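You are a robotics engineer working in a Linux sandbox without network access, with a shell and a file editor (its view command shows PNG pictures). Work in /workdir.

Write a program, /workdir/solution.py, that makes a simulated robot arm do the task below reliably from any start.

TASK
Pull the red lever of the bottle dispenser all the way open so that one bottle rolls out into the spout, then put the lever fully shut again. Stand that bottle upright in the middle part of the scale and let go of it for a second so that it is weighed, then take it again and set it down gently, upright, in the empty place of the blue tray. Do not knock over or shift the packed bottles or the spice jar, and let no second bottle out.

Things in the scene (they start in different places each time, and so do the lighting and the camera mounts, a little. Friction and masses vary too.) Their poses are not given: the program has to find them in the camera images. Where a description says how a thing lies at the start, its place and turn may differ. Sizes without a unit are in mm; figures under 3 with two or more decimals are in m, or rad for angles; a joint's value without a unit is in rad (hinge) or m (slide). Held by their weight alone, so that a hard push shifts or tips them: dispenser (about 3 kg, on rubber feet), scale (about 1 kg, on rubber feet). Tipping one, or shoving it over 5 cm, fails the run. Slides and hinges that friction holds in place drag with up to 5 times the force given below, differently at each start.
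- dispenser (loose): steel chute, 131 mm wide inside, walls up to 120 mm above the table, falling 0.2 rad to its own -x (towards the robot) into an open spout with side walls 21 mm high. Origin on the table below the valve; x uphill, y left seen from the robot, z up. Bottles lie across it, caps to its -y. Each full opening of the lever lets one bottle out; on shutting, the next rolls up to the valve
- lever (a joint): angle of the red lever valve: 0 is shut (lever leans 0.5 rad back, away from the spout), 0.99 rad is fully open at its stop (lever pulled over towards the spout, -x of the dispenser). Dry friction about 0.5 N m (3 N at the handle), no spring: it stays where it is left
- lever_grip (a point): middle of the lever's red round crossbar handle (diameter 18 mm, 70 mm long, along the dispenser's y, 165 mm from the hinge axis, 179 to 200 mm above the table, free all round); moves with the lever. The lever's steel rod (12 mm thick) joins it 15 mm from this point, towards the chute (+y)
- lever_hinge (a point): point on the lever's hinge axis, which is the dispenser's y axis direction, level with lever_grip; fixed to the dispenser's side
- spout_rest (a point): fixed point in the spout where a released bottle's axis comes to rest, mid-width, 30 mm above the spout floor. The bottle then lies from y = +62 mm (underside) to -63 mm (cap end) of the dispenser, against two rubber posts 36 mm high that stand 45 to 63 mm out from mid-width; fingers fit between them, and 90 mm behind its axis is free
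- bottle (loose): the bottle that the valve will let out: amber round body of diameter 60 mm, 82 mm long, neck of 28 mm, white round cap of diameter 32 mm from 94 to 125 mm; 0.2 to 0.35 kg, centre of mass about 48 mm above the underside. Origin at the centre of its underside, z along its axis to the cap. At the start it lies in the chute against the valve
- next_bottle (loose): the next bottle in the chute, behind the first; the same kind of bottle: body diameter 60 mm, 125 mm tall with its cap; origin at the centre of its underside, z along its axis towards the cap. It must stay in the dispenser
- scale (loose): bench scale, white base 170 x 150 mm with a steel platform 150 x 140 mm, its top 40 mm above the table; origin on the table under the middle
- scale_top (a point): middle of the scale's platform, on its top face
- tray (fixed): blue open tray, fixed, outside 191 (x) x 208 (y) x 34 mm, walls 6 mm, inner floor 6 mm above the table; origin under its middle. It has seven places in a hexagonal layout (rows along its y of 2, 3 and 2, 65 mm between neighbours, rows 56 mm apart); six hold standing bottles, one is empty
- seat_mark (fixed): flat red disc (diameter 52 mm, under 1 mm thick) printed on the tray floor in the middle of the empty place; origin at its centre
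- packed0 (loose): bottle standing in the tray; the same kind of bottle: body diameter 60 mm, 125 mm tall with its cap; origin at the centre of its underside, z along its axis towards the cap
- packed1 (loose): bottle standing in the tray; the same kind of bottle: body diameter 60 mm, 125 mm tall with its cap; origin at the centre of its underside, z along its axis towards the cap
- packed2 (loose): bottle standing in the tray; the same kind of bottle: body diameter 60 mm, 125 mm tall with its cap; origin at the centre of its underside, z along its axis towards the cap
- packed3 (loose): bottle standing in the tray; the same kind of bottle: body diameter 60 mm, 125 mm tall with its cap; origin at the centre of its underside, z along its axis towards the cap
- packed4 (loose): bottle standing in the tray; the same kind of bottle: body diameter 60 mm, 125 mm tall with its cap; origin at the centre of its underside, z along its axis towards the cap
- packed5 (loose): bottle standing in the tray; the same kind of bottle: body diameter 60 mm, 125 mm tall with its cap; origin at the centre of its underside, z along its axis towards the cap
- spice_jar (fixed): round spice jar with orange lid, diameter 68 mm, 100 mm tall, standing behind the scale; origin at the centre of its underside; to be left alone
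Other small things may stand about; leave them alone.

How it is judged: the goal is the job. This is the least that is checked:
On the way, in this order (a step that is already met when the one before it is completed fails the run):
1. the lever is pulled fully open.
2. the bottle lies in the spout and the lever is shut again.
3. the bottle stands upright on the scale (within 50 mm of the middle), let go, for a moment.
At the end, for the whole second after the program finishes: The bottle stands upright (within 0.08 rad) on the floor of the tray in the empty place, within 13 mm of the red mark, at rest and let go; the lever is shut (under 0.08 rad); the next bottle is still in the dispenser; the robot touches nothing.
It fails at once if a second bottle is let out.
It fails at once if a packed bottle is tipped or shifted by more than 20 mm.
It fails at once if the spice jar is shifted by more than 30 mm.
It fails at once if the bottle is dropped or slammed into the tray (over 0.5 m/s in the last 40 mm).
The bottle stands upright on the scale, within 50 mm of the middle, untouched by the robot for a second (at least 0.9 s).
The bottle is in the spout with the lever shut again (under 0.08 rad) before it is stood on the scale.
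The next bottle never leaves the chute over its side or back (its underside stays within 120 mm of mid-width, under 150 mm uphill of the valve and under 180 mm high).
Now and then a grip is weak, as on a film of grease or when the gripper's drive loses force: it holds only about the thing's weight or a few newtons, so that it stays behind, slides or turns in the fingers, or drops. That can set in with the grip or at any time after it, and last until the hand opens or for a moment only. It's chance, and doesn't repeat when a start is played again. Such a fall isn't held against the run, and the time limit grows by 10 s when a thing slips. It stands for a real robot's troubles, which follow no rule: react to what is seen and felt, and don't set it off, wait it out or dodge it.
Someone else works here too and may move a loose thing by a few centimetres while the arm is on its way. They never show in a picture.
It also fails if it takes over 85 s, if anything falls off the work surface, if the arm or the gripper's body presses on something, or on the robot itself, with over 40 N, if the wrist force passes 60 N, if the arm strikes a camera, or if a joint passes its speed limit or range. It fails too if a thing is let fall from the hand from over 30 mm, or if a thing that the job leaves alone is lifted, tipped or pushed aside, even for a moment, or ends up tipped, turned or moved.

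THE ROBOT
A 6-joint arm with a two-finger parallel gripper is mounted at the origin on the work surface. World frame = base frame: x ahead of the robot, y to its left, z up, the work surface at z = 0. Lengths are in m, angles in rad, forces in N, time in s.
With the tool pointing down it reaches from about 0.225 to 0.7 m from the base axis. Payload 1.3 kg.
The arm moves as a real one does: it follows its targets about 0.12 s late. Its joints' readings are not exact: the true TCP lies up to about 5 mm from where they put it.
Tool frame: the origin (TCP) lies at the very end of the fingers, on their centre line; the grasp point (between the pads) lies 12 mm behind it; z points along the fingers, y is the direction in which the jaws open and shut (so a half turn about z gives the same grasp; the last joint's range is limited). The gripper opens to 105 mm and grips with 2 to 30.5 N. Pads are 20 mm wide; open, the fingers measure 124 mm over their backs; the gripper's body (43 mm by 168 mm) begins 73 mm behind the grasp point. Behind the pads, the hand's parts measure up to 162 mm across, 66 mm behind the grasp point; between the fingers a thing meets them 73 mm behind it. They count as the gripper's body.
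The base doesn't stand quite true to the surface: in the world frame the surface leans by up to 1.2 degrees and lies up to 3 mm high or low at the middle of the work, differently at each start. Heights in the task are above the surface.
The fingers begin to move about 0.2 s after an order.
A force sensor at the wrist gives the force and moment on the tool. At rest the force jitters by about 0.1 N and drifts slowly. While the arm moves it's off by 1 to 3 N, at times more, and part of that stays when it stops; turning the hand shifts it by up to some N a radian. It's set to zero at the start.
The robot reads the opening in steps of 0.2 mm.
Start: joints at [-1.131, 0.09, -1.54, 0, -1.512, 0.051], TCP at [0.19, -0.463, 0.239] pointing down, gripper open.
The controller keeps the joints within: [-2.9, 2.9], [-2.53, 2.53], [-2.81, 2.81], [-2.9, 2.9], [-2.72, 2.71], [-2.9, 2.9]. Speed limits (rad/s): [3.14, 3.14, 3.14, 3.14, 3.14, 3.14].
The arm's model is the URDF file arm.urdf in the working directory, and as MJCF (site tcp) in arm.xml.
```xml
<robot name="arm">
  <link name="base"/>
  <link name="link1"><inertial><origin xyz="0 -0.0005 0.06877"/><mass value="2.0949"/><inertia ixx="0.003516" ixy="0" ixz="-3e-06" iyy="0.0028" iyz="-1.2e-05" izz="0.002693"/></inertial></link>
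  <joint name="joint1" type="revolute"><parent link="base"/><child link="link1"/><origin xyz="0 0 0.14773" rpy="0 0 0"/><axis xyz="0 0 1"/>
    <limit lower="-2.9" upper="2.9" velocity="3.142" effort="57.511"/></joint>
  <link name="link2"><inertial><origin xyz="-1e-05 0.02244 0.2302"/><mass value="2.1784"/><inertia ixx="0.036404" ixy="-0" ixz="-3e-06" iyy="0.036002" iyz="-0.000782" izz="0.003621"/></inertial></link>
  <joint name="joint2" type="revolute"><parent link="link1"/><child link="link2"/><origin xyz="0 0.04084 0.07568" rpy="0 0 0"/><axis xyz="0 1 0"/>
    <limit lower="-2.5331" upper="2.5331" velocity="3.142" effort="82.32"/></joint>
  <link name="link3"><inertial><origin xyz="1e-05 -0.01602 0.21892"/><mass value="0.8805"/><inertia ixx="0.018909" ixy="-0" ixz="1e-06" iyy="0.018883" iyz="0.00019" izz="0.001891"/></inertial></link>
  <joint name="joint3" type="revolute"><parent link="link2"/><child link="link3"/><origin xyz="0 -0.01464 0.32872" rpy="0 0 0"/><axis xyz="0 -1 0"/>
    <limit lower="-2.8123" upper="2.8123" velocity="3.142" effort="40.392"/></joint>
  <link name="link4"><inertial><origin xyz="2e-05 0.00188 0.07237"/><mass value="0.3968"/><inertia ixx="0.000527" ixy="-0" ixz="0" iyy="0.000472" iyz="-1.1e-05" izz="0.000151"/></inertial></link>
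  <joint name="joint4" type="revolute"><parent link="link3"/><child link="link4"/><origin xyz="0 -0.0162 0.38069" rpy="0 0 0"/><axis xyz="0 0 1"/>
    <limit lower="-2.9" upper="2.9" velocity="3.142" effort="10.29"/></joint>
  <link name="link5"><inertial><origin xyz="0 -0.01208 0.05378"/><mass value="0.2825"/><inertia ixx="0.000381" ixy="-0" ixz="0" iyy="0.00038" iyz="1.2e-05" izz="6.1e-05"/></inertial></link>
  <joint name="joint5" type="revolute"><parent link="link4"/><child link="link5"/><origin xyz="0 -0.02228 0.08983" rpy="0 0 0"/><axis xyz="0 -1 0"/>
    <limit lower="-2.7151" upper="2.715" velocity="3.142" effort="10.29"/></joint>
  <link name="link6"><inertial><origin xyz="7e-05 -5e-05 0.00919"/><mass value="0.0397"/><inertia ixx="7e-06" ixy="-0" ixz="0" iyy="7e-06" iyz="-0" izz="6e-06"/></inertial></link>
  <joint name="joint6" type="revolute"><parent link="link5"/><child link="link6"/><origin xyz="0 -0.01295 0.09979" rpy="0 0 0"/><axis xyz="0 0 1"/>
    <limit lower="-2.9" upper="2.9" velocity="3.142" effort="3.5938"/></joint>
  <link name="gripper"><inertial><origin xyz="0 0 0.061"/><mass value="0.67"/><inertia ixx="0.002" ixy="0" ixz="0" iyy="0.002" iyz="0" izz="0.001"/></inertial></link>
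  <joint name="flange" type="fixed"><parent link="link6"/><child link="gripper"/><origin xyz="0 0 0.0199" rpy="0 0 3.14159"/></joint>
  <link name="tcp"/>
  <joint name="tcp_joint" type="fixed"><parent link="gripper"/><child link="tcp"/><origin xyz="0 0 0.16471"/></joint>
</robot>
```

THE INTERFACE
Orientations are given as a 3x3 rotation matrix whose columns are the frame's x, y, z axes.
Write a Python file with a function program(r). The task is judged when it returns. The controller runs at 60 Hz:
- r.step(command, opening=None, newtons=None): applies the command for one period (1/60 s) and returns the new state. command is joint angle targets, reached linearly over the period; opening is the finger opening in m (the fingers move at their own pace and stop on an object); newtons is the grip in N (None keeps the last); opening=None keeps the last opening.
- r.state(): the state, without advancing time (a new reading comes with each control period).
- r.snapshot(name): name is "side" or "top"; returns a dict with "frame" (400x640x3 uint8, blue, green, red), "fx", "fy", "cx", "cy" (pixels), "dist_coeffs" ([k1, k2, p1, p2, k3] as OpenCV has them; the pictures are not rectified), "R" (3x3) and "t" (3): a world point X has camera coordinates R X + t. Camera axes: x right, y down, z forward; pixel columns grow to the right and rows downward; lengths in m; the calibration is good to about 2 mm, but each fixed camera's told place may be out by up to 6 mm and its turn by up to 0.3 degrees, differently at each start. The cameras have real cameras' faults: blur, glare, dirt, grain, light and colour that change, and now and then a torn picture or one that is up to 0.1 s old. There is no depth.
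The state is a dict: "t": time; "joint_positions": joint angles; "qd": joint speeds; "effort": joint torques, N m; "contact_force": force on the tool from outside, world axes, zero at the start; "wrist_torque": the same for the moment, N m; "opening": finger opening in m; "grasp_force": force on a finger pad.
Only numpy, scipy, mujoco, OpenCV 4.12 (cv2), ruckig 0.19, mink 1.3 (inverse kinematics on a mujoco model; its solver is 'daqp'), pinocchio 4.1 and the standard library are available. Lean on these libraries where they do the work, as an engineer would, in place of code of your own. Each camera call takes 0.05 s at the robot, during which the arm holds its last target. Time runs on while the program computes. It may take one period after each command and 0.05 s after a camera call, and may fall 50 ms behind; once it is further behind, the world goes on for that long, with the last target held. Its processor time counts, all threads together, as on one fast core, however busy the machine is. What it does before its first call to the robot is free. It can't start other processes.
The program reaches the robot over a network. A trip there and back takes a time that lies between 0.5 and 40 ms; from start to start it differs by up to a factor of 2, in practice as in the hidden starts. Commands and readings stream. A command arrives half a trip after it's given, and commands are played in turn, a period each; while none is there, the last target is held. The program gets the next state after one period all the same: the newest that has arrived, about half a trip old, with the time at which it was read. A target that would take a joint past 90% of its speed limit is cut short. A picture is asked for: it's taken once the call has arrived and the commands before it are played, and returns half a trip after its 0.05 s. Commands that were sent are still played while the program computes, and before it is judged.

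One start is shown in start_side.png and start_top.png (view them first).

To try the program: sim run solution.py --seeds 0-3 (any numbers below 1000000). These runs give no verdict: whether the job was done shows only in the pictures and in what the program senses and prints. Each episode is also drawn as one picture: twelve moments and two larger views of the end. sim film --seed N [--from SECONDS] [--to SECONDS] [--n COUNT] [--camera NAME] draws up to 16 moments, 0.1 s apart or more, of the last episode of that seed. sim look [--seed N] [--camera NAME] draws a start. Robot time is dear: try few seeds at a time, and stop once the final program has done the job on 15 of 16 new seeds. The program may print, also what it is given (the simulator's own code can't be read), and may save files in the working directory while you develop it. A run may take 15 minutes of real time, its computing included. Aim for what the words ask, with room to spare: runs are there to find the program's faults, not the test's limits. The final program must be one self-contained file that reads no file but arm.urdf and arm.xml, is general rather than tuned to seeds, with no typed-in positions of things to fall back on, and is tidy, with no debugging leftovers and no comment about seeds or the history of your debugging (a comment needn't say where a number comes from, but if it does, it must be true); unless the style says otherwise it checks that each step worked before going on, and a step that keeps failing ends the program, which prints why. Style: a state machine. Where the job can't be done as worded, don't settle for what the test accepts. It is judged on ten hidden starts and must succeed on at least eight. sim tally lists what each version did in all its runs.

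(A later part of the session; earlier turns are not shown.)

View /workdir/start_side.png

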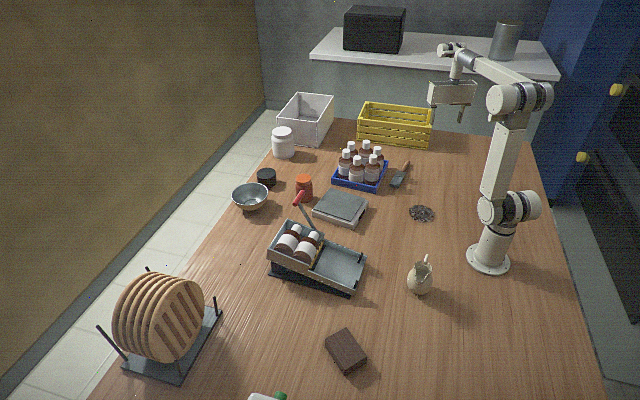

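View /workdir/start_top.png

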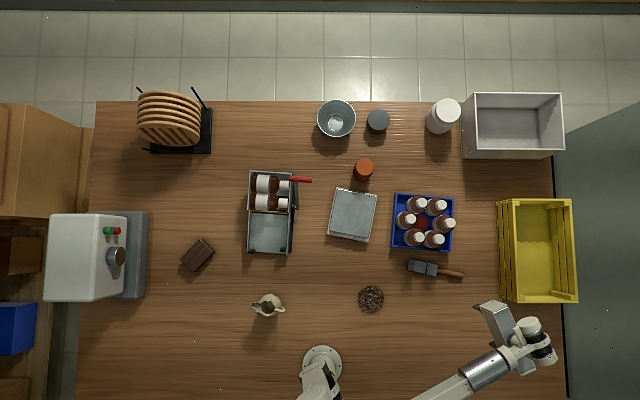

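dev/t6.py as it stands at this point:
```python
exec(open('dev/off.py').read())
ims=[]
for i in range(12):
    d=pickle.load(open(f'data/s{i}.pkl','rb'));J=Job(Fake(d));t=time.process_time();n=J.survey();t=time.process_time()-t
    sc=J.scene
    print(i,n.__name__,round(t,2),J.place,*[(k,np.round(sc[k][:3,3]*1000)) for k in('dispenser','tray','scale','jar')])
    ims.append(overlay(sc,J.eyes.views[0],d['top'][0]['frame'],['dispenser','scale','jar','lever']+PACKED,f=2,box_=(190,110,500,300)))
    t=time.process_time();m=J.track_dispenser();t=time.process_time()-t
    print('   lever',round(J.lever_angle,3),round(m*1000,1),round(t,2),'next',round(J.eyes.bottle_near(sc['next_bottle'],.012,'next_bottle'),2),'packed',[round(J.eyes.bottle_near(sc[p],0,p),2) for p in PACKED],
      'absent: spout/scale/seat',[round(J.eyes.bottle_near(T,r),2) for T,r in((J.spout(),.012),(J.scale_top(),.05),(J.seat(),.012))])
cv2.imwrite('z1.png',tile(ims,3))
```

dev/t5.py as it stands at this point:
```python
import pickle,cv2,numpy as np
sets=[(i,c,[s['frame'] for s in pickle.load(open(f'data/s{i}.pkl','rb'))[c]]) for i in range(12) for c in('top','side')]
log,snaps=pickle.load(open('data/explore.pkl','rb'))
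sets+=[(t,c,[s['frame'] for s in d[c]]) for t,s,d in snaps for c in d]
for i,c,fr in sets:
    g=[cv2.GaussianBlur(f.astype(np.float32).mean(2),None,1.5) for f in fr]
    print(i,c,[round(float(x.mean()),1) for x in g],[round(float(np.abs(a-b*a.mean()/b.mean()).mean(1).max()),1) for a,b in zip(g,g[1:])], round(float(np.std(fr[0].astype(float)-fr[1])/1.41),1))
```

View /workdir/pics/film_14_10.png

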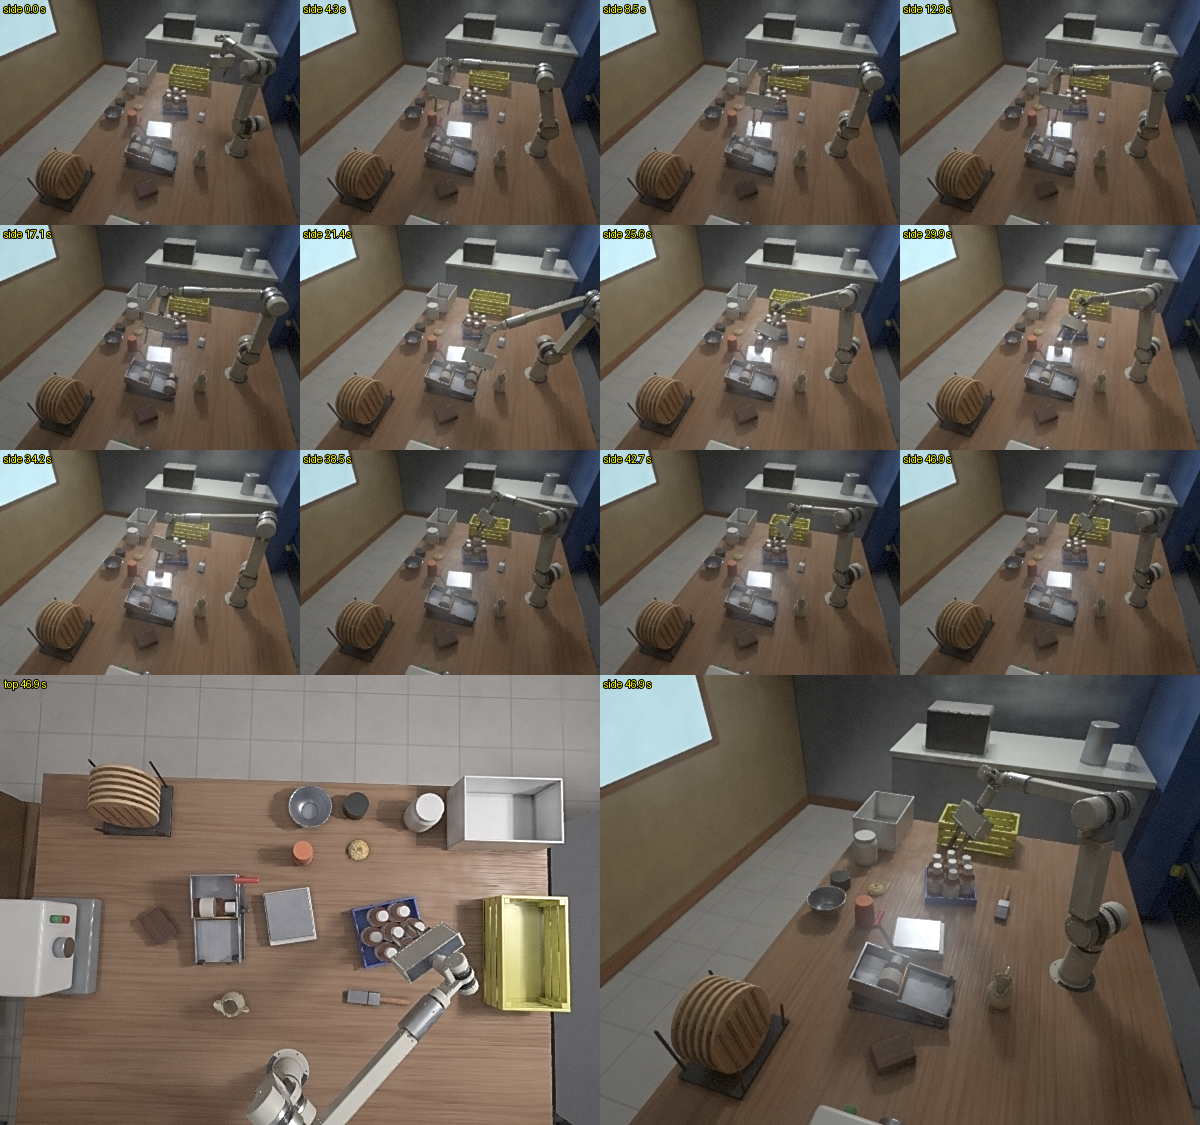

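```bash
cd /workdir; cat > dev/t7.py <<'E'
exec(open('dev/off.py').read())
ims=[]
for i in range(12):
    d=pickle.load(open(f'data/s{i}.pkl','rb'))
    im=np.median([s['frame'] for s in d['top'][:3]],0).astype(np.uint8)
    v=View(d['top'][:3],np.zeros(3))
    xs=np.arange(.9,.08,-.005);ys=np.arange(.6,-.6,-.005)
    P=np.stack([*np.meshgrid(xs,ys,indexing='ij'),np.full((len(xs),len(ys)),.04)],-1)
    o=cv2.remap(cv2.GaussianBlur(im,None,1),v.pixels(P),None,cv2.INTER_LINEAR)
    wood=cv2.medianBlur(o,51)
    L=np.log(o+12.)-np.log(wood+12.)
    ch=np.linalg.norm(L-L.mean(2,keepdims=True),axis=2)
    ims.append(cv2.resize(np.hstack([o,cv2.applyColorMap(np.clip(ch*600,0,255).astype(np.uint8),cv2.COLORMAP_JET)]),None,fx=1.4,fy=1.4))
cv2.imwrite('z1.png',tile(ims,3))
E
python3 dev/t7.py
```

View /workdir/z1.png

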